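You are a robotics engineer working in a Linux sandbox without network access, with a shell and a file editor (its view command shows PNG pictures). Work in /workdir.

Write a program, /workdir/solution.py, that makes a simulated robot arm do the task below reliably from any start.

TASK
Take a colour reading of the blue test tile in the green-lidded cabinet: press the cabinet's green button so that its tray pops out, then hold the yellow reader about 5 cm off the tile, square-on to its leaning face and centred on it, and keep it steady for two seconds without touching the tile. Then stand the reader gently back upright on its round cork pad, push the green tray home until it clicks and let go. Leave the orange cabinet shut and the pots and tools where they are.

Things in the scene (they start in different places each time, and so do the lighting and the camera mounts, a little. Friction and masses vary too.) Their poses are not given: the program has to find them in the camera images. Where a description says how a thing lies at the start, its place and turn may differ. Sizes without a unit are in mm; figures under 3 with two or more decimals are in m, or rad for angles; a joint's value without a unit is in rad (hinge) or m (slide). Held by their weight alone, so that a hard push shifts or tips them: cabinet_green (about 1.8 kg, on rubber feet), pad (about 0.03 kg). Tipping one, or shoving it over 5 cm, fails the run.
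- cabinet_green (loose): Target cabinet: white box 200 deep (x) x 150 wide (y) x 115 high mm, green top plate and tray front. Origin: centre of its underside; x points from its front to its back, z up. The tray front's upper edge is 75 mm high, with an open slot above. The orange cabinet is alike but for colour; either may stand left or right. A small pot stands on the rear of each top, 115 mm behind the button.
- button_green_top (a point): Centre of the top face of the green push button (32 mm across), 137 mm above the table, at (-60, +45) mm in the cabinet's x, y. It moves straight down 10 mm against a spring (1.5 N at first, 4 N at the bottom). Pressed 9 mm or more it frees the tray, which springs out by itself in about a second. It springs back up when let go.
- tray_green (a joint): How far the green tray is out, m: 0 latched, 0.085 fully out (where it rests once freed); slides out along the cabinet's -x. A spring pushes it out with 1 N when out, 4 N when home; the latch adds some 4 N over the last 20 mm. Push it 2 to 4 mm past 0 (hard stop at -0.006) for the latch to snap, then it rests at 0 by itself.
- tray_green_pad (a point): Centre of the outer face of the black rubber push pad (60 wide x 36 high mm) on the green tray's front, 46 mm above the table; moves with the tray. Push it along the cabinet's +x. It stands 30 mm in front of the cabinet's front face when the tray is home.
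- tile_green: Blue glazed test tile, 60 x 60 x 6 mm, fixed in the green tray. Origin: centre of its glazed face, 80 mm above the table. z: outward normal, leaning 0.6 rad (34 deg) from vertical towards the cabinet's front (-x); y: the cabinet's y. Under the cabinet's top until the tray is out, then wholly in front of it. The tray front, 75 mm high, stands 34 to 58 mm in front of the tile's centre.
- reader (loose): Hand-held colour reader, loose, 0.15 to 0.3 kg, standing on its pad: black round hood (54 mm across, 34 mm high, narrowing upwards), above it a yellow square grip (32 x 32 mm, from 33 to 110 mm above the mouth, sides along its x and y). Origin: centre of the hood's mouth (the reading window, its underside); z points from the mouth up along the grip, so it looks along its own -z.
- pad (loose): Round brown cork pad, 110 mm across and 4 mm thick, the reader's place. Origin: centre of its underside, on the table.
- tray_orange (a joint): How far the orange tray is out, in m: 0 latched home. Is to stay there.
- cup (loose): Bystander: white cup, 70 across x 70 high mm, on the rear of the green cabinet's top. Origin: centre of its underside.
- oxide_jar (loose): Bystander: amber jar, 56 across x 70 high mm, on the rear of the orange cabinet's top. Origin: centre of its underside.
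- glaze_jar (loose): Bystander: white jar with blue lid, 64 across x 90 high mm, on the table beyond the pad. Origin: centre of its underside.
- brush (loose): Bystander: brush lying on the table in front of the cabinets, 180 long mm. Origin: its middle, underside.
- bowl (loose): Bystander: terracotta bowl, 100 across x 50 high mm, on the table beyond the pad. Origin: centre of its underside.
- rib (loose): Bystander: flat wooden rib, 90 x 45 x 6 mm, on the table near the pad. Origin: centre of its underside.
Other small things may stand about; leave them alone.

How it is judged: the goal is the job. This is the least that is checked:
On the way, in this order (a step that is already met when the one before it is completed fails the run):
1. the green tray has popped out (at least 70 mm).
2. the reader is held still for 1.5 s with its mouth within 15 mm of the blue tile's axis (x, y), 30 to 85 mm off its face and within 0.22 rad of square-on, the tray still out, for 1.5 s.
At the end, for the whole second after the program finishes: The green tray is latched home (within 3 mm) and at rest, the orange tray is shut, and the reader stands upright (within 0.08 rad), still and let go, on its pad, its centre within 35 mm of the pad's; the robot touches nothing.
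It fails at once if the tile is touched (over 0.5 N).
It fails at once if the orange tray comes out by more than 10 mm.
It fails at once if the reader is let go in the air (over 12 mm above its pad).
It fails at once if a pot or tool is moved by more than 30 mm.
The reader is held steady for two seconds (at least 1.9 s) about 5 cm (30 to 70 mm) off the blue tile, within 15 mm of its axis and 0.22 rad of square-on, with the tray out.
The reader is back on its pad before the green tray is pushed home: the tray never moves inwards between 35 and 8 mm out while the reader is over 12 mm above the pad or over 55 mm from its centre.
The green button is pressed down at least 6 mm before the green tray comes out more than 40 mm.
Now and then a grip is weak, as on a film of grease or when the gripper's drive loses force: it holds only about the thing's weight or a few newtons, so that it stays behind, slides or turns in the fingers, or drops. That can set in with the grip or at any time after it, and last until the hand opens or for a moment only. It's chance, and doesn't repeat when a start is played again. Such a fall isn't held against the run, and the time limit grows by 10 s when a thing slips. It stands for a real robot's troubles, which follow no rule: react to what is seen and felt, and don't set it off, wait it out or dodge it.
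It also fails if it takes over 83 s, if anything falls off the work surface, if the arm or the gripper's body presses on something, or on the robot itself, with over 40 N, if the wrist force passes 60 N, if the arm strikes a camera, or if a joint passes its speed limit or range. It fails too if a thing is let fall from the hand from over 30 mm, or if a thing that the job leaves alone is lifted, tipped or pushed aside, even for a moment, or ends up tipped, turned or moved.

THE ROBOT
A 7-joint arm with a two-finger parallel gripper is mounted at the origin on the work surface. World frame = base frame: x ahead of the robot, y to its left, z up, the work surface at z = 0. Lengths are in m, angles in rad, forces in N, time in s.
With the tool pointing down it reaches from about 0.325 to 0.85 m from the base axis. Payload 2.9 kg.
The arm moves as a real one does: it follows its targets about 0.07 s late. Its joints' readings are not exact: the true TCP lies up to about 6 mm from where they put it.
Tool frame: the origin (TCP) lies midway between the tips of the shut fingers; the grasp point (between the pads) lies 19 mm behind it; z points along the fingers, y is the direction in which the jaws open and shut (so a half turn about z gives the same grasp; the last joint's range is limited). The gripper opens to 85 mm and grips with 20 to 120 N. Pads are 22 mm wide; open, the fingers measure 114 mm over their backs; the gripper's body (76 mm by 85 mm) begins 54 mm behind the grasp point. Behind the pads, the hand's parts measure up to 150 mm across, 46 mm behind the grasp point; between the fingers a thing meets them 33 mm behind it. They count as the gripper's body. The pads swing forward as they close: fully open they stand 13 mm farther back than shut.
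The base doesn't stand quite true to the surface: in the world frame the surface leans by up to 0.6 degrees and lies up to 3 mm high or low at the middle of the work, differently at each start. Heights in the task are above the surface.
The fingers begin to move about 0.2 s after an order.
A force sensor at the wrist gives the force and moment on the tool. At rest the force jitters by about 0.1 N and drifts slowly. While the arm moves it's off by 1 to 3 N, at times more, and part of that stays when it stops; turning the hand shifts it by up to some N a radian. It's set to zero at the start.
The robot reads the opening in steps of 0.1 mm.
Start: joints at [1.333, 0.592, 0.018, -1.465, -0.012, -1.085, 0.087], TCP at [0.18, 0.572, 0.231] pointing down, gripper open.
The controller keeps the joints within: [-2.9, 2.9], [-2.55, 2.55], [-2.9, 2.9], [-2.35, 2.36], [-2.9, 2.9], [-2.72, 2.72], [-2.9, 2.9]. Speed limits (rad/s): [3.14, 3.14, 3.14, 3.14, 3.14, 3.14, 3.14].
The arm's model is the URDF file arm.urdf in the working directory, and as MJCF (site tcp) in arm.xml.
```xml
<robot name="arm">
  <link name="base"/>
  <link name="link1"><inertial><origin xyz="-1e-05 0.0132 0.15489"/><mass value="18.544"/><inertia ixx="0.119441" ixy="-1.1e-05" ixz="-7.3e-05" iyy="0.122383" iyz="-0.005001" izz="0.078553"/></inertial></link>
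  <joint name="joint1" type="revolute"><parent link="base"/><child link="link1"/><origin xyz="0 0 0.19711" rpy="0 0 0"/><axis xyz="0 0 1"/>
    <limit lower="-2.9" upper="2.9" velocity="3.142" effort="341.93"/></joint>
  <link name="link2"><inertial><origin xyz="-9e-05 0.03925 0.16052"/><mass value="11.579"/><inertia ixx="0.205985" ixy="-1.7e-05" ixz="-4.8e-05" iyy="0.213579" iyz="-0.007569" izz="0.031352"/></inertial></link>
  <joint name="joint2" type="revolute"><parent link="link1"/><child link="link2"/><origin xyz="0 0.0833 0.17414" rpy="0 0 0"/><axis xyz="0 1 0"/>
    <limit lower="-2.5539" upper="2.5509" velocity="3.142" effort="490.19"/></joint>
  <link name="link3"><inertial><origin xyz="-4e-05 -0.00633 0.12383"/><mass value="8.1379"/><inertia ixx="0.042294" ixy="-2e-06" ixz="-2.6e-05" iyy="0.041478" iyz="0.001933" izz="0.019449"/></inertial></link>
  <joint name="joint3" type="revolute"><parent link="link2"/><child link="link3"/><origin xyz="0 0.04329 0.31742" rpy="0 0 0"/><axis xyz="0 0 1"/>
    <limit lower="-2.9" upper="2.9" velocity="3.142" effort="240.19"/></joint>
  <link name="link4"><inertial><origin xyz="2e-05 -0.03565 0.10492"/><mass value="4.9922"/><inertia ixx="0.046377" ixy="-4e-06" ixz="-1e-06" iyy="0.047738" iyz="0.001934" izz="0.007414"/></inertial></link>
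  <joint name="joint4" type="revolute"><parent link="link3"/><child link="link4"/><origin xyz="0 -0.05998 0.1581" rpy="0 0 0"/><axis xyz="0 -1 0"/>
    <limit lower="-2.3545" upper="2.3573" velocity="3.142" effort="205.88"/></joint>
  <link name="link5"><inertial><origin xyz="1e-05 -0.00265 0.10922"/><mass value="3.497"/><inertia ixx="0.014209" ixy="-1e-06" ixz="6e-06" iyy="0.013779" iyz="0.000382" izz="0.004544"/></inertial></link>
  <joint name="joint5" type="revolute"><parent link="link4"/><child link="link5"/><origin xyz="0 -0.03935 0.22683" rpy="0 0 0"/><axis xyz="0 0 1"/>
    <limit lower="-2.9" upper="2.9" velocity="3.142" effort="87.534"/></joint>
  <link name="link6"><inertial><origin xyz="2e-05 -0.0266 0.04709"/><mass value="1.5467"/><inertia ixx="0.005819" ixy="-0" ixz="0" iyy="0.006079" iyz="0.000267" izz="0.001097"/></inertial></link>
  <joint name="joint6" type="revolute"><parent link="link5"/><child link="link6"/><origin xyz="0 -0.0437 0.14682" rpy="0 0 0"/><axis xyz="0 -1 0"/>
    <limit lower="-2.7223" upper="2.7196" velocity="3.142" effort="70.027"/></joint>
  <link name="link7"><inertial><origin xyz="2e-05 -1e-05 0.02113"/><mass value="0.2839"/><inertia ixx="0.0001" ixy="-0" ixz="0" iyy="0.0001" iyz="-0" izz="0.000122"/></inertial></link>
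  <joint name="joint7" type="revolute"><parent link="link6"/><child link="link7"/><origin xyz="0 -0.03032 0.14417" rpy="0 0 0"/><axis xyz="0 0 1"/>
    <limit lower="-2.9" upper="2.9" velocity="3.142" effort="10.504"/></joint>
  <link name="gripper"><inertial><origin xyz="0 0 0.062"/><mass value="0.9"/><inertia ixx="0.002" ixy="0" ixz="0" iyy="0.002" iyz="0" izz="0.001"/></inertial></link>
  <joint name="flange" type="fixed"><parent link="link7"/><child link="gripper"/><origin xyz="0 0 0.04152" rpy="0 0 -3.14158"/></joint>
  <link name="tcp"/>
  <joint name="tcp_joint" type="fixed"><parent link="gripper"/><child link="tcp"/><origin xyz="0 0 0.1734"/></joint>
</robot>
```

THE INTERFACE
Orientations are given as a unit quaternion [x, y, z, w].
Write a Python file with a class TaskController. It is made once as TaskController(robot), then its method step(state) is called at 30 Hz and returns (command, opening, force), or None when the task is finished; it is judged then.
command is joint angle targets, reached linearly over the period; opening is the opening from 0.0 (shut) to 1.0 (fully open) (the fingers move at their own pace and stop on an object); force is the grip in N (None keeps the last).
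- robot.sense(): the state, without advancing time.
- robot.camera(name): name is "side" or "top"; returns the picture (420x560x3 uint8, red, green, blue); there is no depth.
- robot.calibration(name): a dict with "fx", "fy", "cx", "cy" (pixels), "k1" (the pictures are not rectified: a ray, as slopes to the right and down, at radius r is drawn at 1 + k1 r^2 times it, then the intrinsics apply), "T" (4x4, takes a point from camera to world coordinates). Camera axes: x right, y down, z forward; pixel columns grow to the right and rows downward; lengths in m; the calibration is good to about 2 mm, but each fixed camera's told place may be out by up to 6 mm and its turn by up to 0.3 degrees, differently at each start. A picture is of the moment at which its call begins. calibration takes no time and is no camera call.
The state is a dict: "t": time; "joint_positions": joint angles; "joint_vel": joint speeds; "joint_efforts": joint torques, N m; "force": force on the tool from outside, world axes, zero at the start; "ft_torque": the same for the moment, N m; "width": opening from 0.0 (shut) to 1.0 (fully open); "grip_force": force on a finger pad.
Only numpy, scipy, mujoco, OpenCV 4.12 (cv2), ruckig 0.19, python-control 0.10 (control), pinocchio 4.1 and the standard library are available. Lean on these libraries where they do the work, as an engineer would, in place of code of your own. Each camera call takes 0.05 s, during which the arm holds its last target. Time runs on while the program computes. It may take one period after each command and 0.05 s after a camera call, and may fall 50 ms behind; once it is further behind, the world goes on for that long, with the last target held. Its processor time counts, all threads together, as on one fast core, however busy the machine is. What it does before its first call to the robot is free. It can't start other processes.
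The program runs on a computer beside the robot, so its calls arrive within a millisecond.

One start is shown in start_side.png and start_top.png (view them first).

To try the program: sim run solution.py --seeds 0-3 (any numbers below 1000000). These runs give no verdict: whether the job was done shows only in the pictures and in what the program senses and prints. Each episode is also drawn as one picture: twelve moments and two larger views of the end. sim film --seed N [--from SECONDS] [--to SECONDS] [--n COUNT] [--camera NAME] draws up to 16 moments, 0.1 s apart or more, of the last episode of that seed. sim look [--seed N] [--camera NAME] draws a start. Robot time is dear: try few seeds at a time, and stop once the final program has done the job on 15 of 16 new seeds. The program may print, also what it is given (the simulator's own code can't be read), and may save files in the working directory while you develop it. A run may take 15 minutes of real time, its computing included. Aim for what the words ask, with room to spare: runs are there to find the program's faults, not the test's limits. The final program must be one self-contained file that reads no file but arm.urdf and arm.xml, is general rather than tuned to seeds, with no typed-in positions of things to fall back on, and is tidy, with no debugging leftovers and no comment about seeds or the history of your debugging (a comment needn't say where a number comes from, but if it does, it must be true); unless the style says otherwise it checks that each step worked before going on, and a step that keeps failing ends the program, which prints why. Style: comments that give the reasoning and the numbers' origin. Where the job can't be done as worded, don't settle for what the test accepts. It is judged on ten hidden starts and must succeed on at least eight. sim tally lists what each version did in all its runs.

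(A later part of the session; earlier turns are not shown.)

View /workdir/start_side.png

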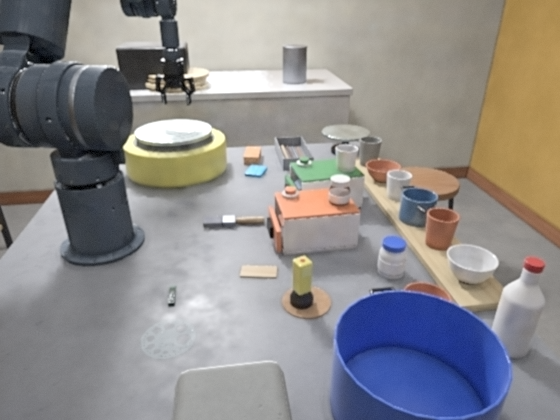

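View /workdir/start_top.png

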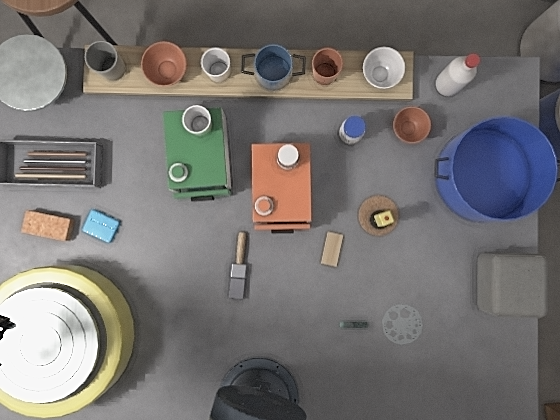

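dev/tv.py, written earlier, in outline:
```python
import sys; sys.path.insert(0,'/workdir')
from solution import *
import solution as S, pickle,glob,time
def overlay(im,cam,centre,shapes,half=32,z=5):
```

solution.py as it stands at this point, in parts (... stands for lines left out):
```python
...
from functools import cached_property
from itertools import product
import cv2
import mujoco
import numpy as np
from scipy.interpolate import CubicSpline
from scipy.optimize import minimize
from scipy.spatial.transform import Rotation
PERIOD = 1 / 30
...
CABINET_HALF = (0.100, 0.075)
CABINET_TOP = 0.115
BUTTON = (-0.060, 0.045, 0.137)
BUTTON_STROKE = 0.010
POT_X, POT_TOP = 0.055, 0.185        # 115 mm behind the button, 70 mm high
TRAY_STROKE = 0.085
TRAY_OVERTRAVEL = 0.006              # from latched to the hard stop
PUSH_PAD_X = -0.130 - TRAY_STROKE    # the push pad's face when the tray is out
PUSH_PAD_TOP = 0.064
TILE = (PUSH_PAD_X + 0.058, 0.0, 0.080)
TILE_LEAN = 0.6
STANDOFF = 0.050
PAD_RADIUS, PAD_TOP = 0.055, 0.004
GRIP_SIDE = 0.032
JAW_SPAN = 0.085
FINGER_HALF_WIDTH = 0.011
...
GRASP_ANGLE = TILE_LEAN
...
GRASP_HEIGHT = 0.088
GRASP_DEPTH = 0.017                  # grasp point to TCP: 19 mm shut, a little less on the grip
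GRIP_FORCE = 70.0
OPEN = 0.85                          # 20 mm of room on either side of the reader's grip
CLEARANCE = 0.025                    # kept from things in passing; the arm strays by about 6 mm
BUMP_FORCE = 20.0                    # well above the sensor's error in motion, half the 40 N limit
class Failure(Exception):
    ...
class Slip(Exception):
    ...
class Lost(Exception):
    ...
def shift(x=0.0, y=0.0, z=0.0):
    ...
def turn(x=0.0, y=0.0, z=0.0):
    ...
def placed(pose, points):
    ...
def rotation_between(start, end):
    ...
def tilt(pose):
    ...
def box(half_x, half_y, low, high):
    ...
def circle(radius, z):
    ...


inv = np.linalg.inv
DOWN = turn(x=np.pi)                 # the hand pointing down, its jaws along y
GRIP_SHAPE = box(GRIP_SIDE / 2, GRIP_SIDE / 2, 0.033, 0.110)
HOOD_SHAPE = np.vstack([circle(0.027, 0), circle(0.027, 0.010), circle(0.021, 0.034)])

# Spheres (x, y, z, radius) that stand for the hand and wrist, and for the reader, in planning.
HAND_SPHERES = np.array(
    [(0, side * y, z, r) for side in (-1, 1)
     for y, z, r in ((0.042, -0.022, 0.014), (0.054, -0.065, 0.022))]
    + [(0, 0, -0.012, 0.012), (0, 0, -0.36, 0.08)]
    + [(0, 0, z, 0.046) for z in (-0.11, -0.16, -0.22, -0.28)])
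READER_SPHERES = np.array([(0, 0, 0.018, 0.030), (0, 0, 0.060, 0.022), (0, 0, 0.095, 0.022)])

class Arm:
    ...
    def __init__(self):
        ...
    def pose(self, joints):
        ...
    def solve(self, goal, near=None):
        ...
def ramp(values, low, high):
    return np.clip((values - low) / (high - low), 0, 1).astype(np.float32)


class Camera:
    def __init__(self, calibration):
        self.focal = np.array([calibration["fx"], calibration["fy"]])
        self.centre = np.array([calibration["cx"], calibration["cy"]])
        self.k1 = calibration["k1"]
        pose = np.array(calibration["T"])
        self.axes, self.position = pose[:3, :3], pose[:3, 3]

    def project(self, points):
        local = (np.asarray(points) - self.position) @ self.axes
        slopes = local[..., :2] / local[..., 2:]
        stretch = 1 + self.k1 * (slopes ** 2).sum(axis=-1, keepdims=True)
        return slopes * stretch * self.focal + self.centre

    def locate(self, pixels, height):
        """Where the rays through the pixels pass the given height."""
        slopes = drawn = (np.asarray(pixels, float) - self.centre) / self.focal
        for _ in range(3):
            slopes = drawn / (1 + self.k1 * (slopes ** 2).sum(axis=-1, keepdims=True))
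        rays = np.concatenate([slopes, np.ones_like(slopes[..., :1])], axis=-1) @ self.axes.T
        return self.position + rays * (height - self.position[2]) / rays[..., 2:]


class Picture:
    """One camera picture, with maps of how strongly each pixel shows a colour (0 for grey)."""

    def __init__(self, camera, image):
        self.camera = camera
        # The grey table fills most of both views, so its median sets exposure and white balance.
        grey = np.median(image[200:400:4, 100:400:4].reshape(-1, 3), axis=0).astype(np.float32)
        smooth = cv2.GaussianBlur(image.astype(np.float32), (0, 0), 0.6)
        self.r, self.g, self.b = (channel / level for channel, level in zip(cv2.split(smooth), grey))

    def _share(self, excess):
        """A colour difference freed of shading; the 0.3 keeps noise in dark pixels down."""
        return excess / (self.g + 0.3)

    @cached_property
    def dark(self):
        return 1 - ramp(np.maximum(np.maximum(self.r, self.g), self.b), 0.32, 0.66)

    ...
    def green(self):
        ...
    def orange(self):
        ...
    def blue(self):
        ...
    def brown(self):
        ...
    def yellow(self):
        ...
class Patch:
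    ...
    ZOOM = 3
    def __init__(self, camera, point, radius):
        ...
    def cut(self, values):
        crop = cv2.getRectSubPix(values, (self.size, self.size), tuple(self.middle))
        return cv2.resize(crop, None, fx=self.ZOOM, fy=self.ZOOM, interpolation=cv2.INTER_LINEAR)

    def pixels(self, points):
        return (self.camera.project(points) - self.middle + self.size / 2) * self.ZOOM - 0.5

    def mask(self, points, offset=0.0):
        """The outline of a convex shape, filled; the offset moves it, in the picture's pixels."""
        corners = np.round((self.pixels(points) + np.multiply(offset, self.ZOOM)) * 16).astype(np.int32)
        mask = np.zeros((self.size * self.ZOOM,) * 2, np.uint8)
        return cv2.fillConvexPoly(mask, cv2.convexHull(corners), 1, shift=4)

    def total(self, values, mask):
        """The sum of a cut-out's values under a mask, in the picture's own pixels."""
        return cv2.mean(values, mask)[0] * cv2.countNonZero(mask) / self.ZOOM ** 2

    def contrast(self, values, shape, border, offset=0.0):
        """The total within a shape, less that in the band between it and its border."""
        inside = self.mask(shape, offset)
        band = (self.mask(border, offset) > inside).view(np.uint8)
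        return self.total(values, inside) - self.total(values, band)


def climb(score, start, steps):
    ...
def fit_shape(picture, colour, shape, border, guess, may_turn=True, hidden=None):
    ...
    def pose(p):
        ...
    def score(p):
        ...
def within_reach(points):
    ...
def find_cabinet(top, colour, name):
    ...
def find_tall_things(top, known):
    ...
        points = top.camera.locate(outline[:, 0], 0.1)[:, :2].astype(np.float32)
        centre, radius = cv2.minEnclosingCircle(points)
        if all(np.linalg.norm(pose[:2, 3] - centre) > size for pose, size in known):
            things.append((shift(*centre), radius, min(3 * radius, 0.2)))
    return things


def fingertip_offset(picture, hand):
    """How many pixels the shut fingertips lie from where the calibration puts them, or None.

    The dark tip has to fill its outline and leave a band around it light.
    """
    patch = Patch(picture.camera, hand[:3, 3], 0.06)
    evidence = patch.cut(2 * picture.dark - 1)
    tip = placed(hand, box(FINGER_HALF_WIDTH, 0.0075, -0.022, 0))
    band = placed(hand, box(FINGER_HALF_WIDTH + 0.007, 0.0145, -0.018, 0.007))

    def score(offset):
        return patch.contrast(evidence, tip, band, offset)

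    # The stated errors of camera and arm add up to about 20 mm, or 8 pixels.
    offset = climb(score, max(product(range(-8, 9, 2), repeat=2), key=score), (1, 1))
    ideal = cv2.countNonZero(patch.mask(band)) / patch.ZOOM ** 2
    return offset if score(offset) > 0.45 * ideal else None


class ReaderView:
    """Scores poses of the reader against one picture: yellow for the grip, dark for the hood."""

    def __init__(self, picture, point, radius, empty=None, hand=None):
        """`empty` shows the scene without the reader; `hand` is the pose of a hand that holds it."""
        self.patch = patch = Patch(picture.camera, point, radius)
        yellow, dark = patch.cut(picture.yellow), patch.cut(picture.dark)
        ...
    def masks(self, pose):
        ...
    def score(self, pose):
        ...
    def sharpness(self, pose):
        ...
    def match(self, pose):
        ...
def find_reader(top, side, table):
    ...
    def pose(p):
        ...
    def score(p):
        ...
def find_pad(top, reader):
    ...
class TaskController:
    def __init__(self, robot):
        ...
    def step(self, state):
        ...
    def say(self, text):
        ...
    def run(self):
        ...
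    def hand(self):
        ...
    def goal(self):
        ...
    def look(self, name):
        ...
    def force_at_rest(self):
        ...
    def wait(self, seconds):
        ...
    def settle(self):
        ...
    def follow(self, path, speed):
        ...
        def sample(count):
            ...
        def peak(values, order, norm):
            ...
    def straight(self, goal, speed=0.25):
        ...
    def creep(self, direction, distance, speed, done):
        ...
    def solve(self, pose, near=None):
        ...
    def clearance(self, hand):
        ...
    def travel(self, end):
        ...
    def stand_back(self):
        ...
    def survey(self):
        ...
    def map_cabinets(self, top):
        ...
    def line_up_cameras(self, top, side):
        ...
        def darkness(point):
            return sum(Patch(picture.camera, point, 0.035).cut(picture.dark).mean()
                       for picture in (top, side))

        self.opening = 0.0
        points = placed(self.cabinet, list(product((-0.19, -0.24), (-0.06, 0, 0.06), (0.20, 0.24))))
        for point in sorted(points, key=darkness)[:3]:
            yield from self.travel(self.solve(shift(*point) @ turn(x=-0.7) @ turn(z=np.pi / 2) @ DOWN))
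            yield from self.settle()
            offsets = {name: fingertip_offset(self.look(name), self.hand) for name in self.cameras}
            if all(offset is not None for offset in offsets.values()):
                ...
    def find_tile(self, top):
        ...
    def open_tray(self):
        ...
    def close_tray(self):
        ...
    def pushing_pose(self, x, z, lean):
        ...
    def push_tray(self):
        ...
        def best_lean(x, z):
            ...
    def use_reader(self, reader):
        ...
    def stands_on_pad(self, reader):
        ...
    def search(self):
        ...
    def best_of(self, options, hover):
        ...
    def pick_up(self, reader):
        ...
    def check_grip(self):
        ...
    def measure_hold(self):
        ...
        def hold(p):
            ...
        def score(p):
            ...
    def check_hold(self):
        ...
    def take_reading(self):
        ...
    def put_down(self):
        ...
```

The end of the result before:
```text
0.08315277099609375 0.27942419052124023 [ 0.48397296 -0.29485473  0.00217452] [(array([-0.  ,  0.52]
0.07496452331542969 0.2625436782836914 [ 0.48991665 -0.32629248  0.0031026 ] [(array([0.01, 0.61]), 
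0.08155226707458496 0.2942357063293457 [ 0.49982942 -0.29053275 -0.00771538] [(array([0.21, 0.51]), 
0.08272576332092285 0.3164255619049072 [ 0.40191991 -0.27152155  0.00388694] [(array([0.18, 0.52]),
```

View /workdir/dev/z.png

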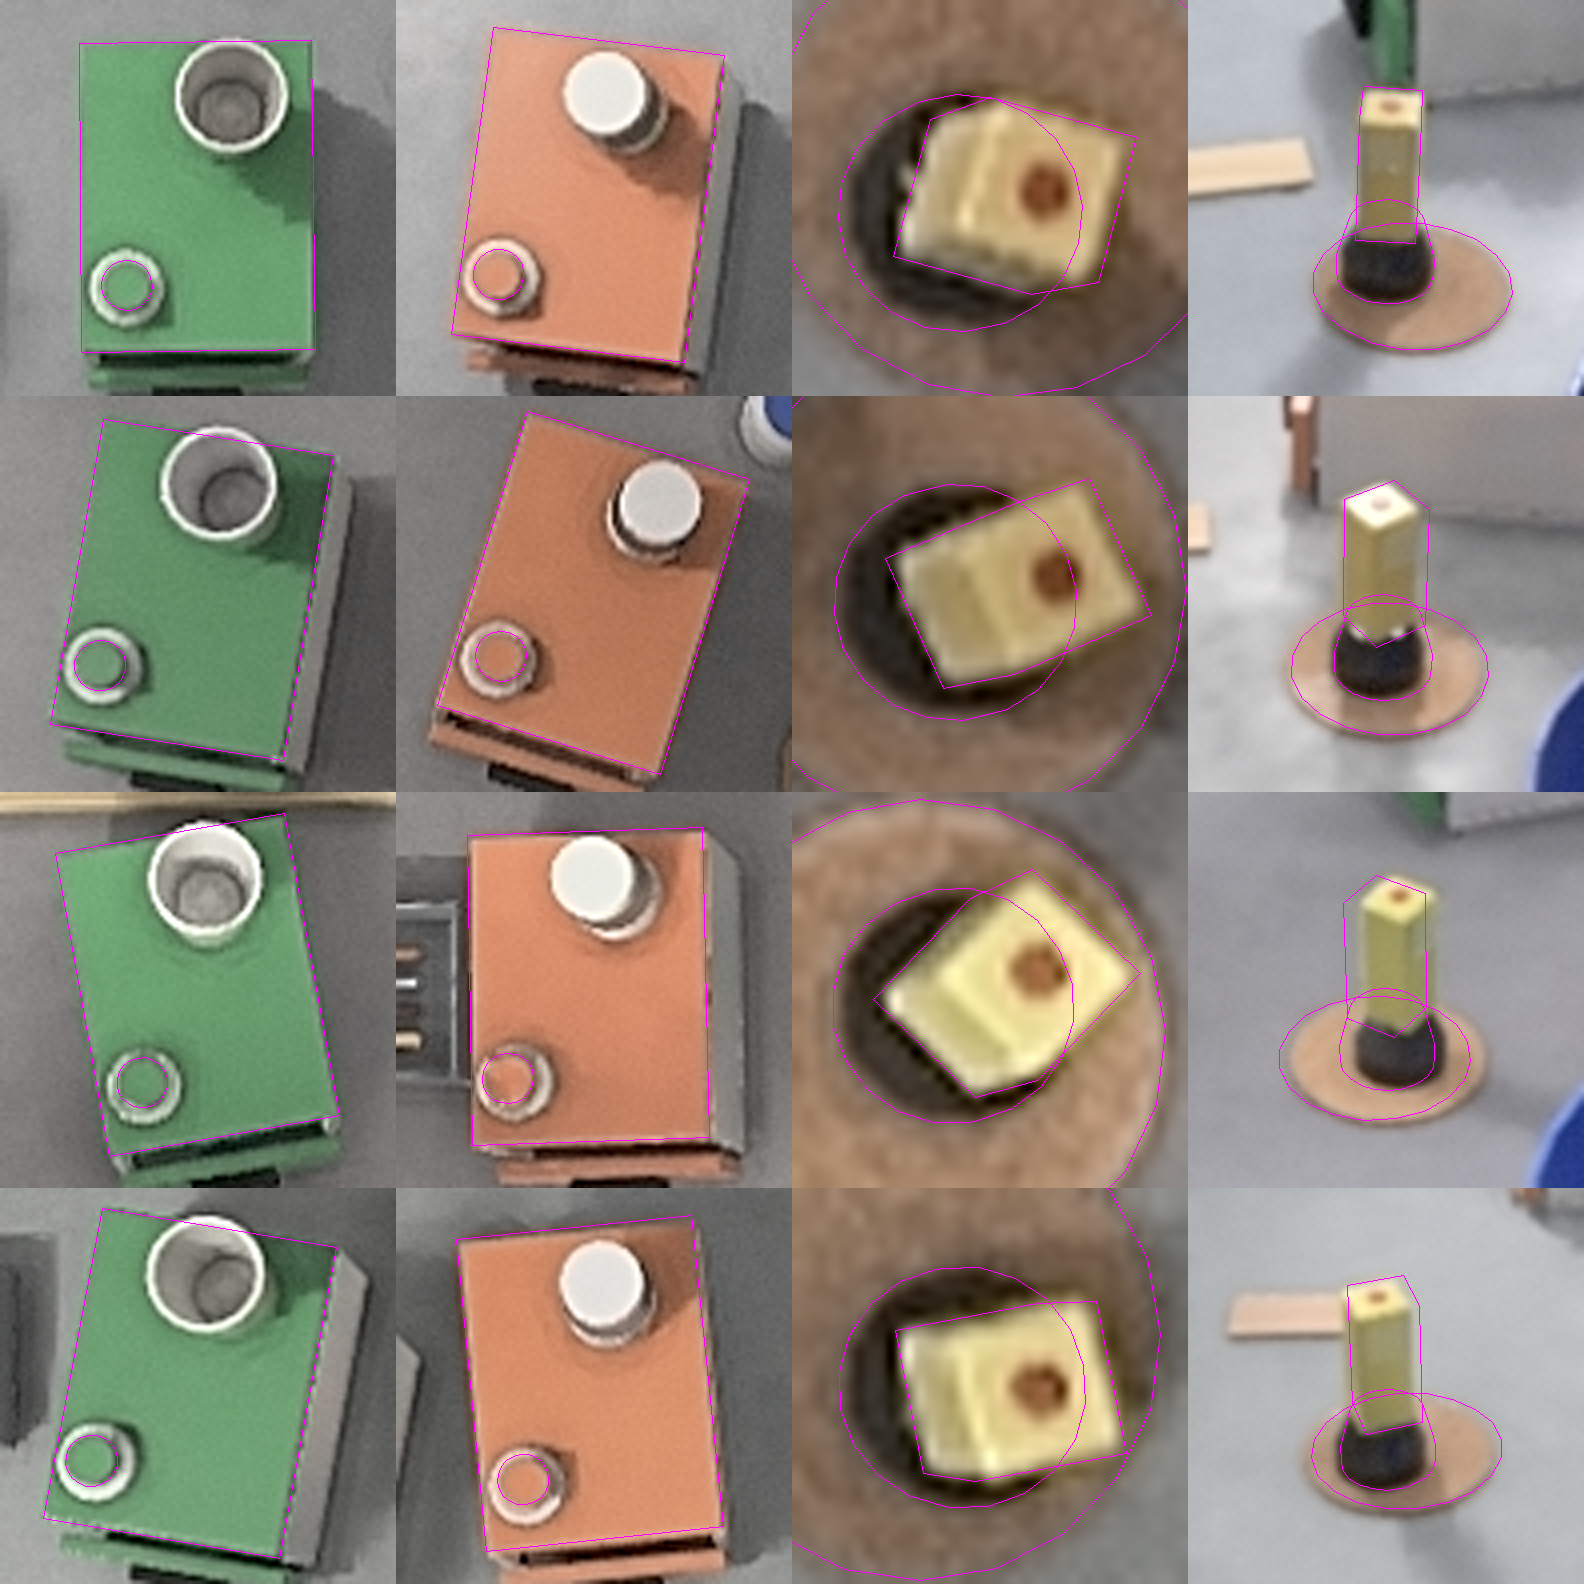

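```bash
cd /workdir; cat > dev/log.py <<'E'
import sys; sys.path.insert(0,'/workdir')
import solution as S, numpy as np, pickle, copy
np.set_printoptions(precision=1,suppress=True)
class TaskController(S.TaskController):
    def __init__(s,robot):
        s.states=[]; s.shots=[]; super().__init__(robot)
        s.id=int(robot.calibration('top')['T'][0][3]*1e5); print('id',s.id)
    def look(s,name):
        im=s.robot.camera(name); s.shots.append(dict(t=s.state['t'],name=name,im=im,cam=copy.deepcopy(s.cameras[name]),hand=s.hand,hold=s.hold,state=s.state)); return S.Picture(s.cameras[name],im)
    def line_up_cameras(s,*a):
        c={n:k.centre.copy() for n,k in s.cameras.items()}
        yield from super().line_up_cameras(*a); print('offsets',{n:k.centre-c[n] for n,k in s.cameras.items()})
    def measure_hold(s):
        m=super().measure_hold(); s.shots[-1]['after']=s.hold; r=s.hand@s.hold
        e=np.linalg.inv(s.tile)@r
        s.say('hold %s ang %.2f moved %.1f | '%(s.hold[:3,3]*1e3,np.arctan2(s.hold[0,2],-s.hold[2,2]),m*1e3)+('tile %s %.2f'%(e[:3,3]*1e3,S.tilt(e)) if np.linalg.norm(e[:3,3])<.12 else 'pad %s %.2f'%((r-s.pad)[:3,3]*1e3,S.tilt(r)))+' F %s g %.0f'%(s.state['force'],s.state['grip_force']))
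        return m
    def step(s,st):
        try: r=super().step(st)
        except Exception:
            import traceback; traceback.print_exc(file=sys.stdout); r=None
        s.states.append((st,s.target.copy(),s.opening))
        if r is None:
            pickle.dump(dict(states=s.states,shots=s.shots,cams=s.cameras,cab=s.cabinet,tile=s.tile,pad=s.pad,obst=s.obstacles),open('/workdir/dev/r_%d.pkl'%s.id,'wb'))
        return r
E
sim run dev/log.py --seeds 0,1
```

```text
seed 0: ran (5.43 s)
  peaks (forces smoothed over 0.04 s; joint_speed as a share of its limit): {'wrist_N': 3.01, 'joint_speed': 0.32}
  printed:
    id 41542
      4.0 s  giving up: the cameras cannot make out the fingertips
seed 1: ran (6.2 s)
  peaks (forces smoothed over 0.04 s; joint_speed as a share of its limit): {'wrist_N': 3.22, 'joint_speed': 0.36}
  printed:
    id 41003
      4.8 s  giving up: the cameras cannot make out the fingertips
seed 0 drawn, picture: /workdir/pics/film_8_0.png
seed 1 drawn, picture: /workdir/pics/film_8_1.png
2 run
```

```bash
cd /workdir; cat > dev/tf.py <<'E'
import sys; sys.path.insert(0,'dev')
from tv import *
t=[]
for i in sys.argv[1:]:
    D=pickle.load(open(f'dev/r_{i}.pkl','rb'))
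    for sh in D['shots'][2:8]:
        if sh['hold'] is not None or sh['hand'][2,2]<-.9: break
        P=Picture(sh['cam'],sh['im']); hand=sh['hand']
        patch = Patch(P.camera, hand[:3, 3], 0.06); ev = patch.cut(2 * P.dark - 1)
        tip = placed(hand, box(FINGER_HALF_WIDTH, 0.0075, -0.022, 0)); band = placed(hand, box(FINGER_HALF_WIDTH + 0.007, 0.0145, -0.018, 0.007))
        sc=lambda o:patch.contrast(ev,tip,band,o); o=climb(sc,max(product(range(-8,9,2),repeat=2),key=sc),(1,1))
        print(i,sh['name'],sh['t'],o,sc(o)/(cv2.countNonZero(patch.mask(band))/9),sh['state']['width'],fingertip_offset(P,hand))
        import copy; c=copy.deepcopy(sh['cam']); c.centre=c.centre+o
        t.append(overlay(sh['im'],c,hand[:3,3],[tip,band],22,7))
cv2.imwrite('dev/z.png',grid(t,6))
E
python3 dev/tf.py 41542 41003
```

View /workdir/dev/z.png

```text
41542 top 1.5 [-4.61303711 -0.24560547] 0.4323623403274025 0.0 None
41542 side 1.5 [ 3.98144531 -9.30273438] 0.4018676918605387 0.0 None
41542 top 3.0 [-4.33995056 -5.24057007] 0.5074847016180474 0.0 [-4.33995056 -5.24057007]
41542 side 3.0 [ 4.47399902 -9.24176025] 0.38032755554883335 0.0 None
41542 top 4.0333 [-4.65644073 -5.46440125] 0.5152279440019178 0.0 [-4.65644073 -5.46440125]
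41542 side 4.0333 [ 4.35728455 -9.12049103] 0.4027605835316135 0.0 None
41003 top 1.9667 [-8.20019531  3.54882812] 0.3175280229946779 0.0 None
41003 side 1.9667 [-5.3515625  -9.83203125] 0.4027338690606288 0.0 None
41003 top 3.1667 [-8.13287354  3.70773315] 0.3116896163685645 0.0 None
41003 side 3.1667 [ -5.68359375 -14.04882812] 0.4367840870326487 0.0 None
41003 top 4.8 [-6.27978516  3.74121094] 0.3475208218170437 0.0 None
41003 side 4.8 [ -5.3693943  -12.97759247] 0.4321749904450098 0.0 None
```

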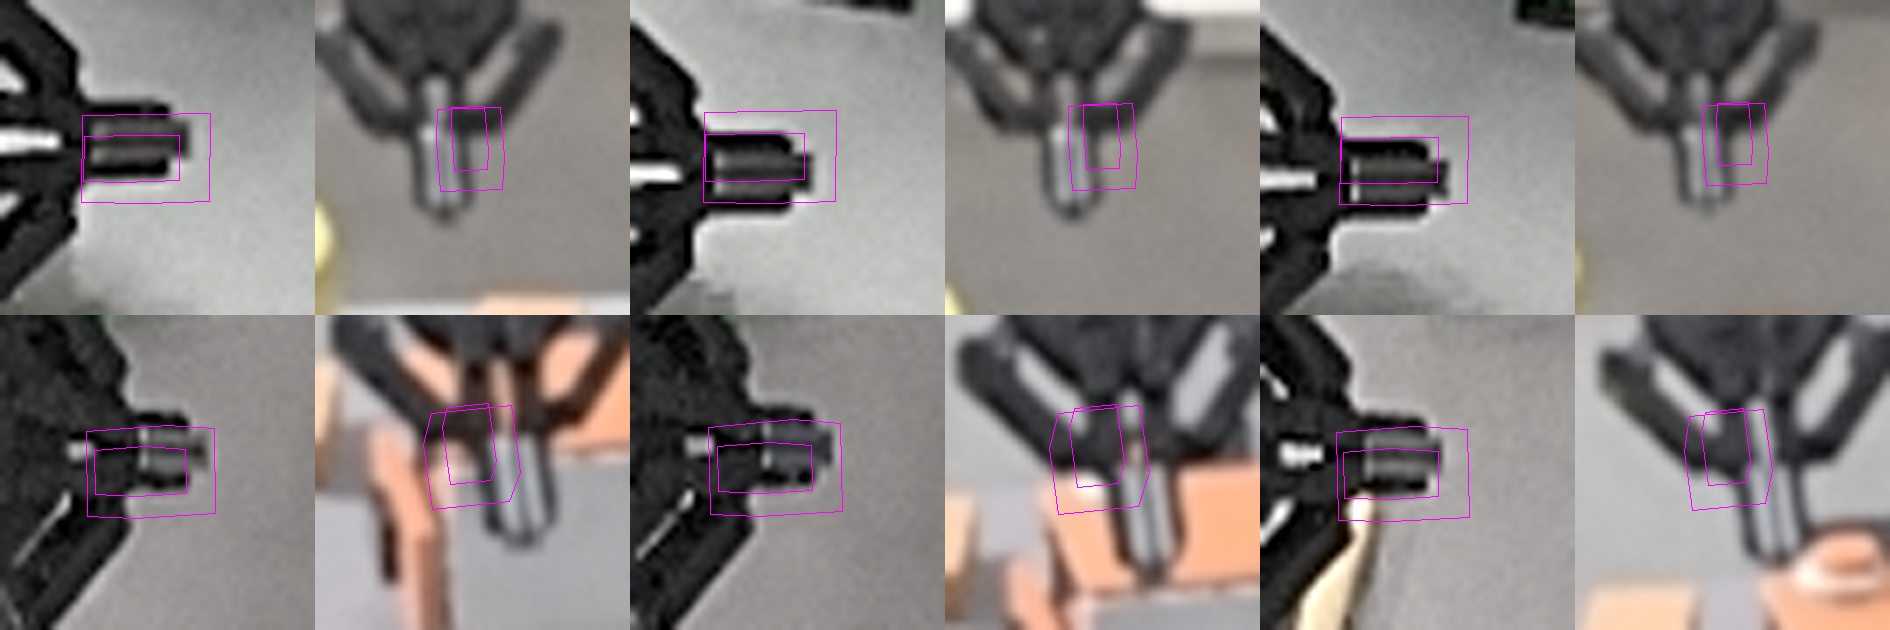

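```bash
cd /workdir; python3 - <<'E'
import sys; sys.path.insert(0,'dev')
from tv import *
t=[]
for i in (41542,41003):
    D=pickle.load(open(f'dev/r_{i}.pkl','rb'))
    for sh in D['shots'][2:8]:
        Z,Y=np.meshgrid(np.arange(-.11,.03,.00025),np.arange(-.04,.04,.00025)*1,indexing='ij')
        u=sh['cam'].project(placed(sh['hand'],np.stack([0*Y,Y,Z],-1))).astype('f4')
        w=cv2.remap(sh['im'],u[...,0],u[...,1],cv2.INTER_CUBIC)[...,::-1].copy()
        for z in np.arange(-.1,.03,.01): cv2.line(w,(0,int((z+.11)*4000)),(320 if abs(z)<1e-6 else 15,int((z+.11)*4000)),(0,0,255))
        for y in np.arange(-.03,.04,.01): cv2.line(w,(int((y+.04)*4000),560),(int((y+.04)*4000),0 if abs(y)<1e-6 else 540),(0,0,255))
        t.append(w)
cv2.imwrite('dev/z.png',grid(t,6))
E
```

View /workdir/dev/z.png

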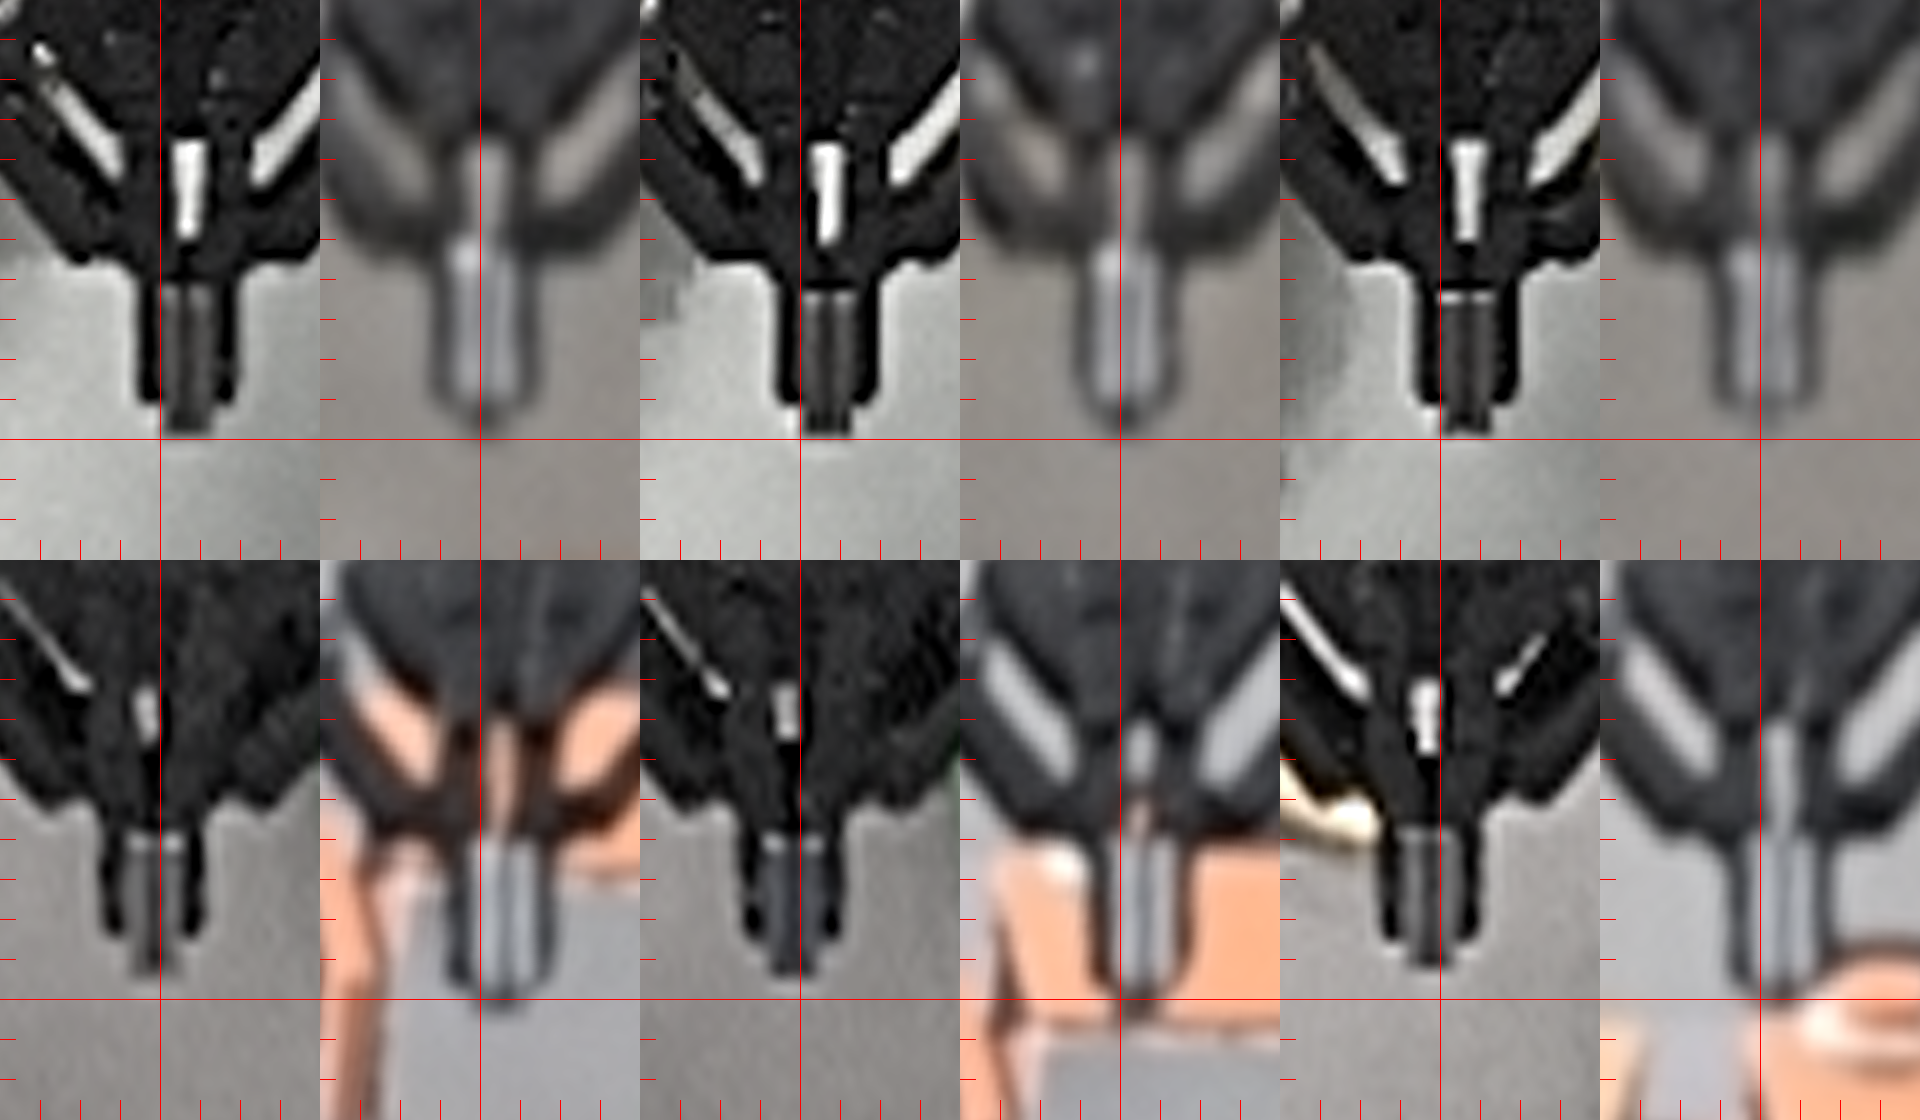

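```bash
cd /workdir; python3 - <<'E'
s=open('solution.py').read()
def rep(a,b):
    global s
    assert s.count(a)==1,a
    s=s.replace(a,b)
a=s.index('def fingertip_offset'); b=s.index('class ReaderView')
s=s[:a]+'''def fingertip_offset(picture, empty, hand):
    """How many pixels the shut fingers lie from where the calibration puts them, or None.

    Their black parts have to darken the `empty` picture, and a band around them has not to.
    The pads are left out: they are light or dark as the glare has it.
    """
    patch = Patch(picture.camera, placed(hand, (0, 0, -0.03)), 0.10)
    shade = patch.cut(np.clip(1 - picture.light / (empty.light + 0.01), 0, 0.6))
    black = np.max([patch.mask(placed(hand, part * (1, side, 1)))
                    for part in FINGER_SHAPES for side in (-1, 1)], axis=0)
    ignored = (patch.mask(placed(hand, box(FINGER_HALF_WIDTH, 0.007, -0.05, 0)))
               | patch.mask(placed(hand, box(0.0135, 0.06, -0.10, -0.058))))
    band = cv2.dilate(black, np.ones((5 * patch.ZOOM,) * 2)) > (black | ignored)
    template = (black / black.sum() - band / band.sum()).astype(np.float32)
    reach = 10 * patch.ZOOM                 # camera and arm errors add up to 21 mm, or 9 pixels
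    response = cv2.matchTemplate(shade, template[reach:-reach, reach:-reach], cv2.TM_CCORR)
    _, best, _, where = cv2.minMaxLoc(response)
    return (np.array(where) - reach) / patch.ZOOM if best > 0.2 else None


'''+s[b:]
rep('''
# Spheres (x''','''# The black parts of one shut finger, as measured in pictures: its back, and the link above it.
FINGER_SHAPES = (box(0.0065, 0.003, -0.045, -0.004) + (0, 0.010, 0),
                 np.array([(x, y, z) for x in (-0.0135, 0.0135) for y, z in
                           ((0.007, -0.045), (0.028, -0.045), (0.038, -0.056), (0.007, -0.056))]))

# Spheres (x''')
rep('''    def dark(self):
        return 1 - ramp(np.maximum(np.maximum(self.r, self.g), self.b), 0.32, 0.66)''','''    def light(self):
        return np.maximum(np.maximum(self.r, self.g), self.b)

    @cached_property
    def dark(self):
        """1 for black things, 0 for the table, even in shadow."""
        return 1 - ramp(self.light, 0.32, 0.66)''')
rep('''            offsets = {name: fingertip_offset(self.look(name), self.hand) for name in self.cameras}
''','''            offsets = {name: fingertip_offset(self.look(name), empty, self.hand)
                       for name, empty in (("top", top), ("side", side))}
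''')
rep('''shape, border, offset=0.0):''','shape, border):')
rep('''self.mask(shape, offset)''','self.mask(shape)')
rep('''self.mask(border, offset)''','self.mask(border)')
rep('''    def mask(self, points, offset=0.0):
        """The outline of a convex shape, filled; the offset moves it, in the picture's pixels."""
        corners = np.round((self.pixels(points) + np.multiply(offset, self.ZOOM)) * 16).astype(np.int32)''','''    def mask(self, points):
        """The outline of a convex shape, filled."""
        corners = np.round(self.pixels(points) * 16).astype(np.int32)''')
open('solution.py','w').write(s)
E
cat > dev/tf.py <<'E'
import sys; sys.path.insert(0,'dev')
from tv import *; import copy
t=[]
mm=cv2.minMaxLoc
def spy(r):
    v=mm(r); print('best %.2f'%v[1],end=' '); return v
cv2.minMaxLoc=spy
for i in sys.argv[1:]:
    D=pickle.load(open(f'dev/r_{i}.pkl','rb'))
    for k,sh in enumerate(D['shots'][2:8]):
        if sh['hold'] is not None or sh['hand'][2,2]<-.9: break
        P=Picture(sh['cam'],sh['im']); hand=sh['hand']; E=Picture(sh['cam'],D['shots'][k%2]['im'])
        o=fingertip_offset(P,E,hand); print(i,sh['name'],o)
        c=copy.deepcopy(sh['cam']); c.centre=c.centre+(0 if o is None else o)
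        t.append(overlay(sh['im'],c,placed(hand,(0,0,-.02)),[placed(hand,p*(1,s,1)) for p in FINGER_SHAPES for s in(-1,1)]+[placed(hand,box(.011,.007,-.038,0))],22,7))
cv2.imwrite('dev/z.png',grid(t,6))
E
python3 dev/tf.py 41542 41003
```

View /workdir/dev/z.png

```text
best 0.51 41542 top [-2.33333333 -3.        ]
best 0.37 41542 side [ 0.33333333 -1.        ]
best 0.52 41542 top [-2.33333333 -3.        ]
best 0.35 41542 side [ 0.33333333 -1.33333333]
best 0.49 41542 top [-2.33333333 -3.        ]
best 0.37 41542 side [ 0.33333333 -1.        ]
best 0.51 41003 top [-5.33333333  0.66666667]
best 0.41 41003 side [2.         0.66666667]
best 0.50 41003 top [-5.33333333  1.        ]
best 0.40 41003 side [2.         0.33333333]
best 0.52 41003 top [-5.33333333  1.        ]
best 0.43 41003 side [1.66666667 0.33333333]
```

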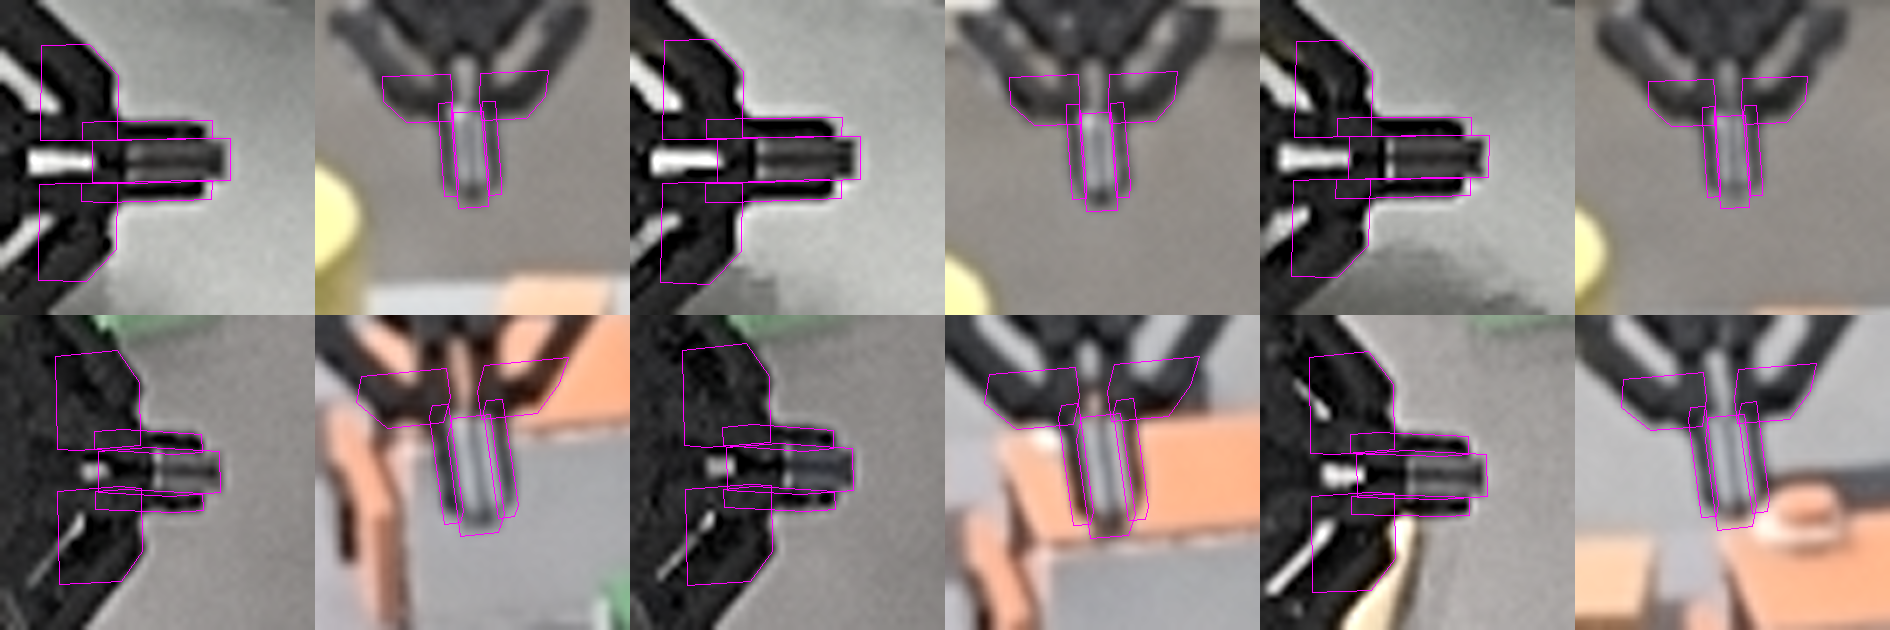

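```bash
cd /workdir; sed -i 's/box(0.0065, 0.003, -0.045, -0.004)/box(0.0065, 0.003, -0.044, -0.004)/; s/((0.007, -0.045), (0.028, -0.045), (0.038, -0.056), (0.007, -0.056))/((0.007, -0.0435), (0.028, -0.0435), (0.038, -0.055), (0.007, -0.055))/' solution.py; sim run dev/log.py --seeds 0,1
```

```text
seed 0: ran (42.82 s, 0.55 s of it while the program computed)
  peaks (forces smoothed over 0.04 s; joint_speed as a share of its limit): {'wrist_N': 17.43, 'joint_speed': 0.56}
  printed:
    id 41542
    offsets {'top': array([-2.7, -3. ]), 'side': array([ 0.3, -1.3])}
      7.5 s  the tray is out
     13.0 s  hold [56.2  0.  53.8] ang -0.63 moved 6.8 | pad [-5.5 -8.7 13.6] 0.03 F [ 0.4 -0.4 -2.6] g 68
     16.4 s  hold [52.3 -0.  56.2] ang -0.62 moved 4.6 | tile [-4.7 -1.1 80.5] 0.01 F [ 0.2 -0.7 -2.3] g 69
     17.3 s  hold [52.   0.  55.1] ang -0.62 moved 1.2 | tile [-0.6 -0.1 50.7] 0.01 F [ 0.5 -0.7 -2.2] g 68
     17.5 s  hold [54.3  0.  54.1] ang -0.64 moved 2.5 | tile [ 1.9 -0.3 49.9] 0.02 F [ 0.4 -0.9 -2.6] g 68
     17.8 s  hold [53.8  0.  54.4] ang -0.64 moved 0.5 | tile [ 1.5 -0.2 49.9] 0.02 F [ 0.2 -0.7 -2.7] g 68
     18.0 s  hold [55.   0.  53.6] ang -0.66 moved 1.4 | tile [ 3.  -0.3 49.9] 0.04 F [ 0.3 -0.7 -2.6] g 68
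     18.3 s  hold [55.   0.  53.6] ang -0.66 moved 0.0 | tile [ 3.  -0.2 49.9] 0.04 F [ 0.3 -0.7 -2.6] g 68
     18.5 s  hold [55.   0.  53.5] ang -0.66 moved 0.1 | tile [ 3.1 -0.3 49.9] 0.04 F [ 0.3 -0.8 -2.6] g 68
     18.8 s  hold [54.8  0.  53.7] ang -0.66 moved 0.3 | tile [ 3.6  0.2 50.8] 0.04 F [ 0.2 -0.7 -2.6] g 68
     19.0 s  hold [54.7  0.  53.9] ang -0.66 moved 0.2 | tile [ 3.6  0.3 50.8] 0.04 F [ 0.3 -0.8 -2.6] g 68
     19.3 s  hold [55.5  0.  52.7] ang -0.68 moved 1.4 | tile [ 4.9  0.2 51.3] 0.05 F [ 0.3 -0.8 -2.7] g 68
     20.8 s  hold [56.9  0.  51.8] ang -0.72 moved 1.6 | tile [ 2.7  0.5 49.7] 0.04 F [ 0.5 -0.6 -2.2] g 69
     21.0 s  hold [54.6  0.  51.7] ang -0.71 moved 2.3 | tile [ 0.3  0.2 50.7] 0.03 F [ 0.3 -0.5 -2.5] g 69
     21.3 s  hold [55.6  0.  51.2] ang -0.72 moved 1.1 | tile [ 0.9  0.8 50.9] 0.04 F [ 0.4 -0.3 -2.1] g 69
     21.5 s  hold [55.7  0.  51.1] ang -0.72 moved 0.1 | tile [ 0.8  0.9 50.9] 0.04 F [ 0.4 -0.3 -2.3] g 69
     21.8 s  hold [55.5  0.  51.1] ang -0.72 moved 0.2 | tile [ 0.7  0.9 51. ] 0.04 F [ 0.4 -0.4 -2.3] g 69
     22.0 s  hold [55.7  0.  51.1] ang -0.72 moved 0.1 | tile [ 0.8  0.9 50.9] 0.04 F [ 0.5 -0.4 -2.3] g 69
     22.3 s  hold [55.5  0.  50.9] ang -0.71 moved 0.2 | tile [ 0.8  0.9 51.2] 0.04 F [ 0.4 -0.4 -2.3] g 69
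     22.5 s  hold [55.6  0.  51. ] ang -0.71 moved 0.2 | tile [ 0.9  0.9 51. ] 0.04 F [ 0.5 -0.4 -2.3] g 69
     22.8 s  hold [55.6  0.  51. ] ang -0.71 moved 0.1 | tile [ 0.8  0.9 51.1] 0.04 F [ 0.5 -0.4 -2.4] g 69
     23.0 s  hold [55.6  0.  51. ] ang -0.71 moved 0.0 | tile [ 0.9  0.9 51.1] 0.04 F [ 0.5 -0.3 -2.2] g 69
     23.3 s  hold [55.8  0.  51.1] ang -0.72 moved 0.2 | tile [ 0.9  0.9 50.8] 0.04 F [ 0.5 -0.3 -2.4] g 69
     23.5 s  hold [55.3  0.  50.8] ang -0.71 moved 0.5 | tile [ 0.7  0.9 51.3] 0.04 F [ 0.4 -0.3 -2.2] g 69
     23.5 s  the reading is taken
     26.7 s  hold [54.9  0.  52.1] ang -0.63 moved 1.4 | pad [-1.4  0.4 39.7] 0.08 F [-0.1 -0.5 -3. ] g 69
     28.8 s  hold [56.7  0.  52.6] ang -0.64 moved 1.8 | pad [ 0.8 -0.6 -1.6] 0.01 F [0.9 0.3 0.1] g 69
     30.1 s  the reader stands on its pad
     41.2 s  the tray is latched
     41.2 s  done
seed 1: ran (42.39 s, 0.61 s of it while the program computed)
  peaks (forces smoothed over 0.04 s; joint_speed as a share of its limit): {'wrist_N': 18.54, 'joint_speed': 0.57}
  printed:
    id 41003
    offsets {'top': array([-5.3,  0.7]), 'side': array([2. , 0.3])}
      9.2 s  the tray is out
     13.9 s  hold [46.5  0.  58.5] ang -0.56 moved 4.3 | pad [ 4.9 -2.2 14. ] 0.03 F [-0.2  0.3 -2.4] g 69
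     17.4 s  hold [47.4  0.  58.5] ang -0.57 moved 0.9 | tile [ 0.6 -0.2 79. ] 0.00 F [-0.7  0.  -2.8] g 69
     19.1 s  hold [48.8  0.  57.8] ang -0.58 moved 1.7 | tile [ 1.6 -0.1 49.6] 0.01 F [-0.3 -0.3 -2.5] g 69
     19.3 s  hold [49.4  0.  57.9] ang -0.59 moved 0.6 | tile [ 2.4 -0.1 49.4] 0.03 F [-0.4 -0.1 -2.5] g 69
     19.6 s  hold [49.3  0.  57.9] ang -0.59 moved 0.1 | tile [ 2.3 -0.1 49.5] 0.02 F [-0.3 -0.3 -2.4] g 69
     19.8 s  hold [49.3  0.  57.9] ang -0.59 moved 0.0 | tile [ 2.3 -0.1 49.5] 0.02 F [-0.4 -0.3 -2.4] g 69
     20.1 s  hold [49.4  0.  57.9] ang -0.59 moved 0.0 | tile [ 2.3 -0.1 49.4] 0.02 F [-0.3 -0.2 -2.5] g 69
     20.3 s  hold [49.4  0.  58.3] ang -0.59 moved 0.3 | tile [ 2.1 -0.1 49.2] 0.02 F [-0.4 -0.2 -2.4] g 69
     20.6 s  hold [49.4  0.  57.9] ang -0.59 moved 0.4 | tile [ 2.4 -0.1 49.4] 0.03 F [-0.4 -0.3 -2.3] g 69
     20.8 s  hold [49.3  0.  57.9] ang -0.59 moved 0.1 | tile [ 2.3 -0.1 49.5] 0.03 F [-0.4 -0.3 -2.4] g 69
     21.1 s  hold [49.3  0.  57.9] ang -0.59 moved 0.1 | tile [ 2.3 -0.1 49.5] 0.03 F [-0.4 -0.2 -2.4] g 69
     21.3 s  hold [49.3  0.  57.8] ang -0.59 moved 0.1 | tile [ 2.3 -0.1 49.6] 0.03 F [-0.5 -0.2 -2.5] g 69
     21.6 s  hold [49.3  0.  57.9] ang -0.59 moved 0.1 | tile [ 2.3 -0.1 49.5] 0.03 F [-0.3 -0.2 -2.3] g 69
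     21.8 s  hold [49.3  0.  57.9] ang -0.59 moved 0.0 | tile [ 2.3 -0.1 49.5] 0.03 F [-0.5 -0.2 -2.4] g 69
     21.8 s  the reading is taken
     25.8 s  hold [47.4  0.  56.4] ang -0.63 moved 2.3 | pad [-1.  -0.2 41.7] 0.04 F [ 0.1  0.1 -2.1] g 69
     28.2 s  hold [48.5  0.  57.6] ang -0.64 moved 1.6 | pad [-0.  -0.6 -0.5] 0.00 F [1.1 1.2 5.7] g 70
     29.6 s  the reader stands on its pad
     40.7 s  the tray is latched
     40.7 s  done
seed 0 drawn, picture: /workdir/pics/film_10_0.png
seed 1 drawn, picture: /workdir/pics/film_10_1.png
2 run
```

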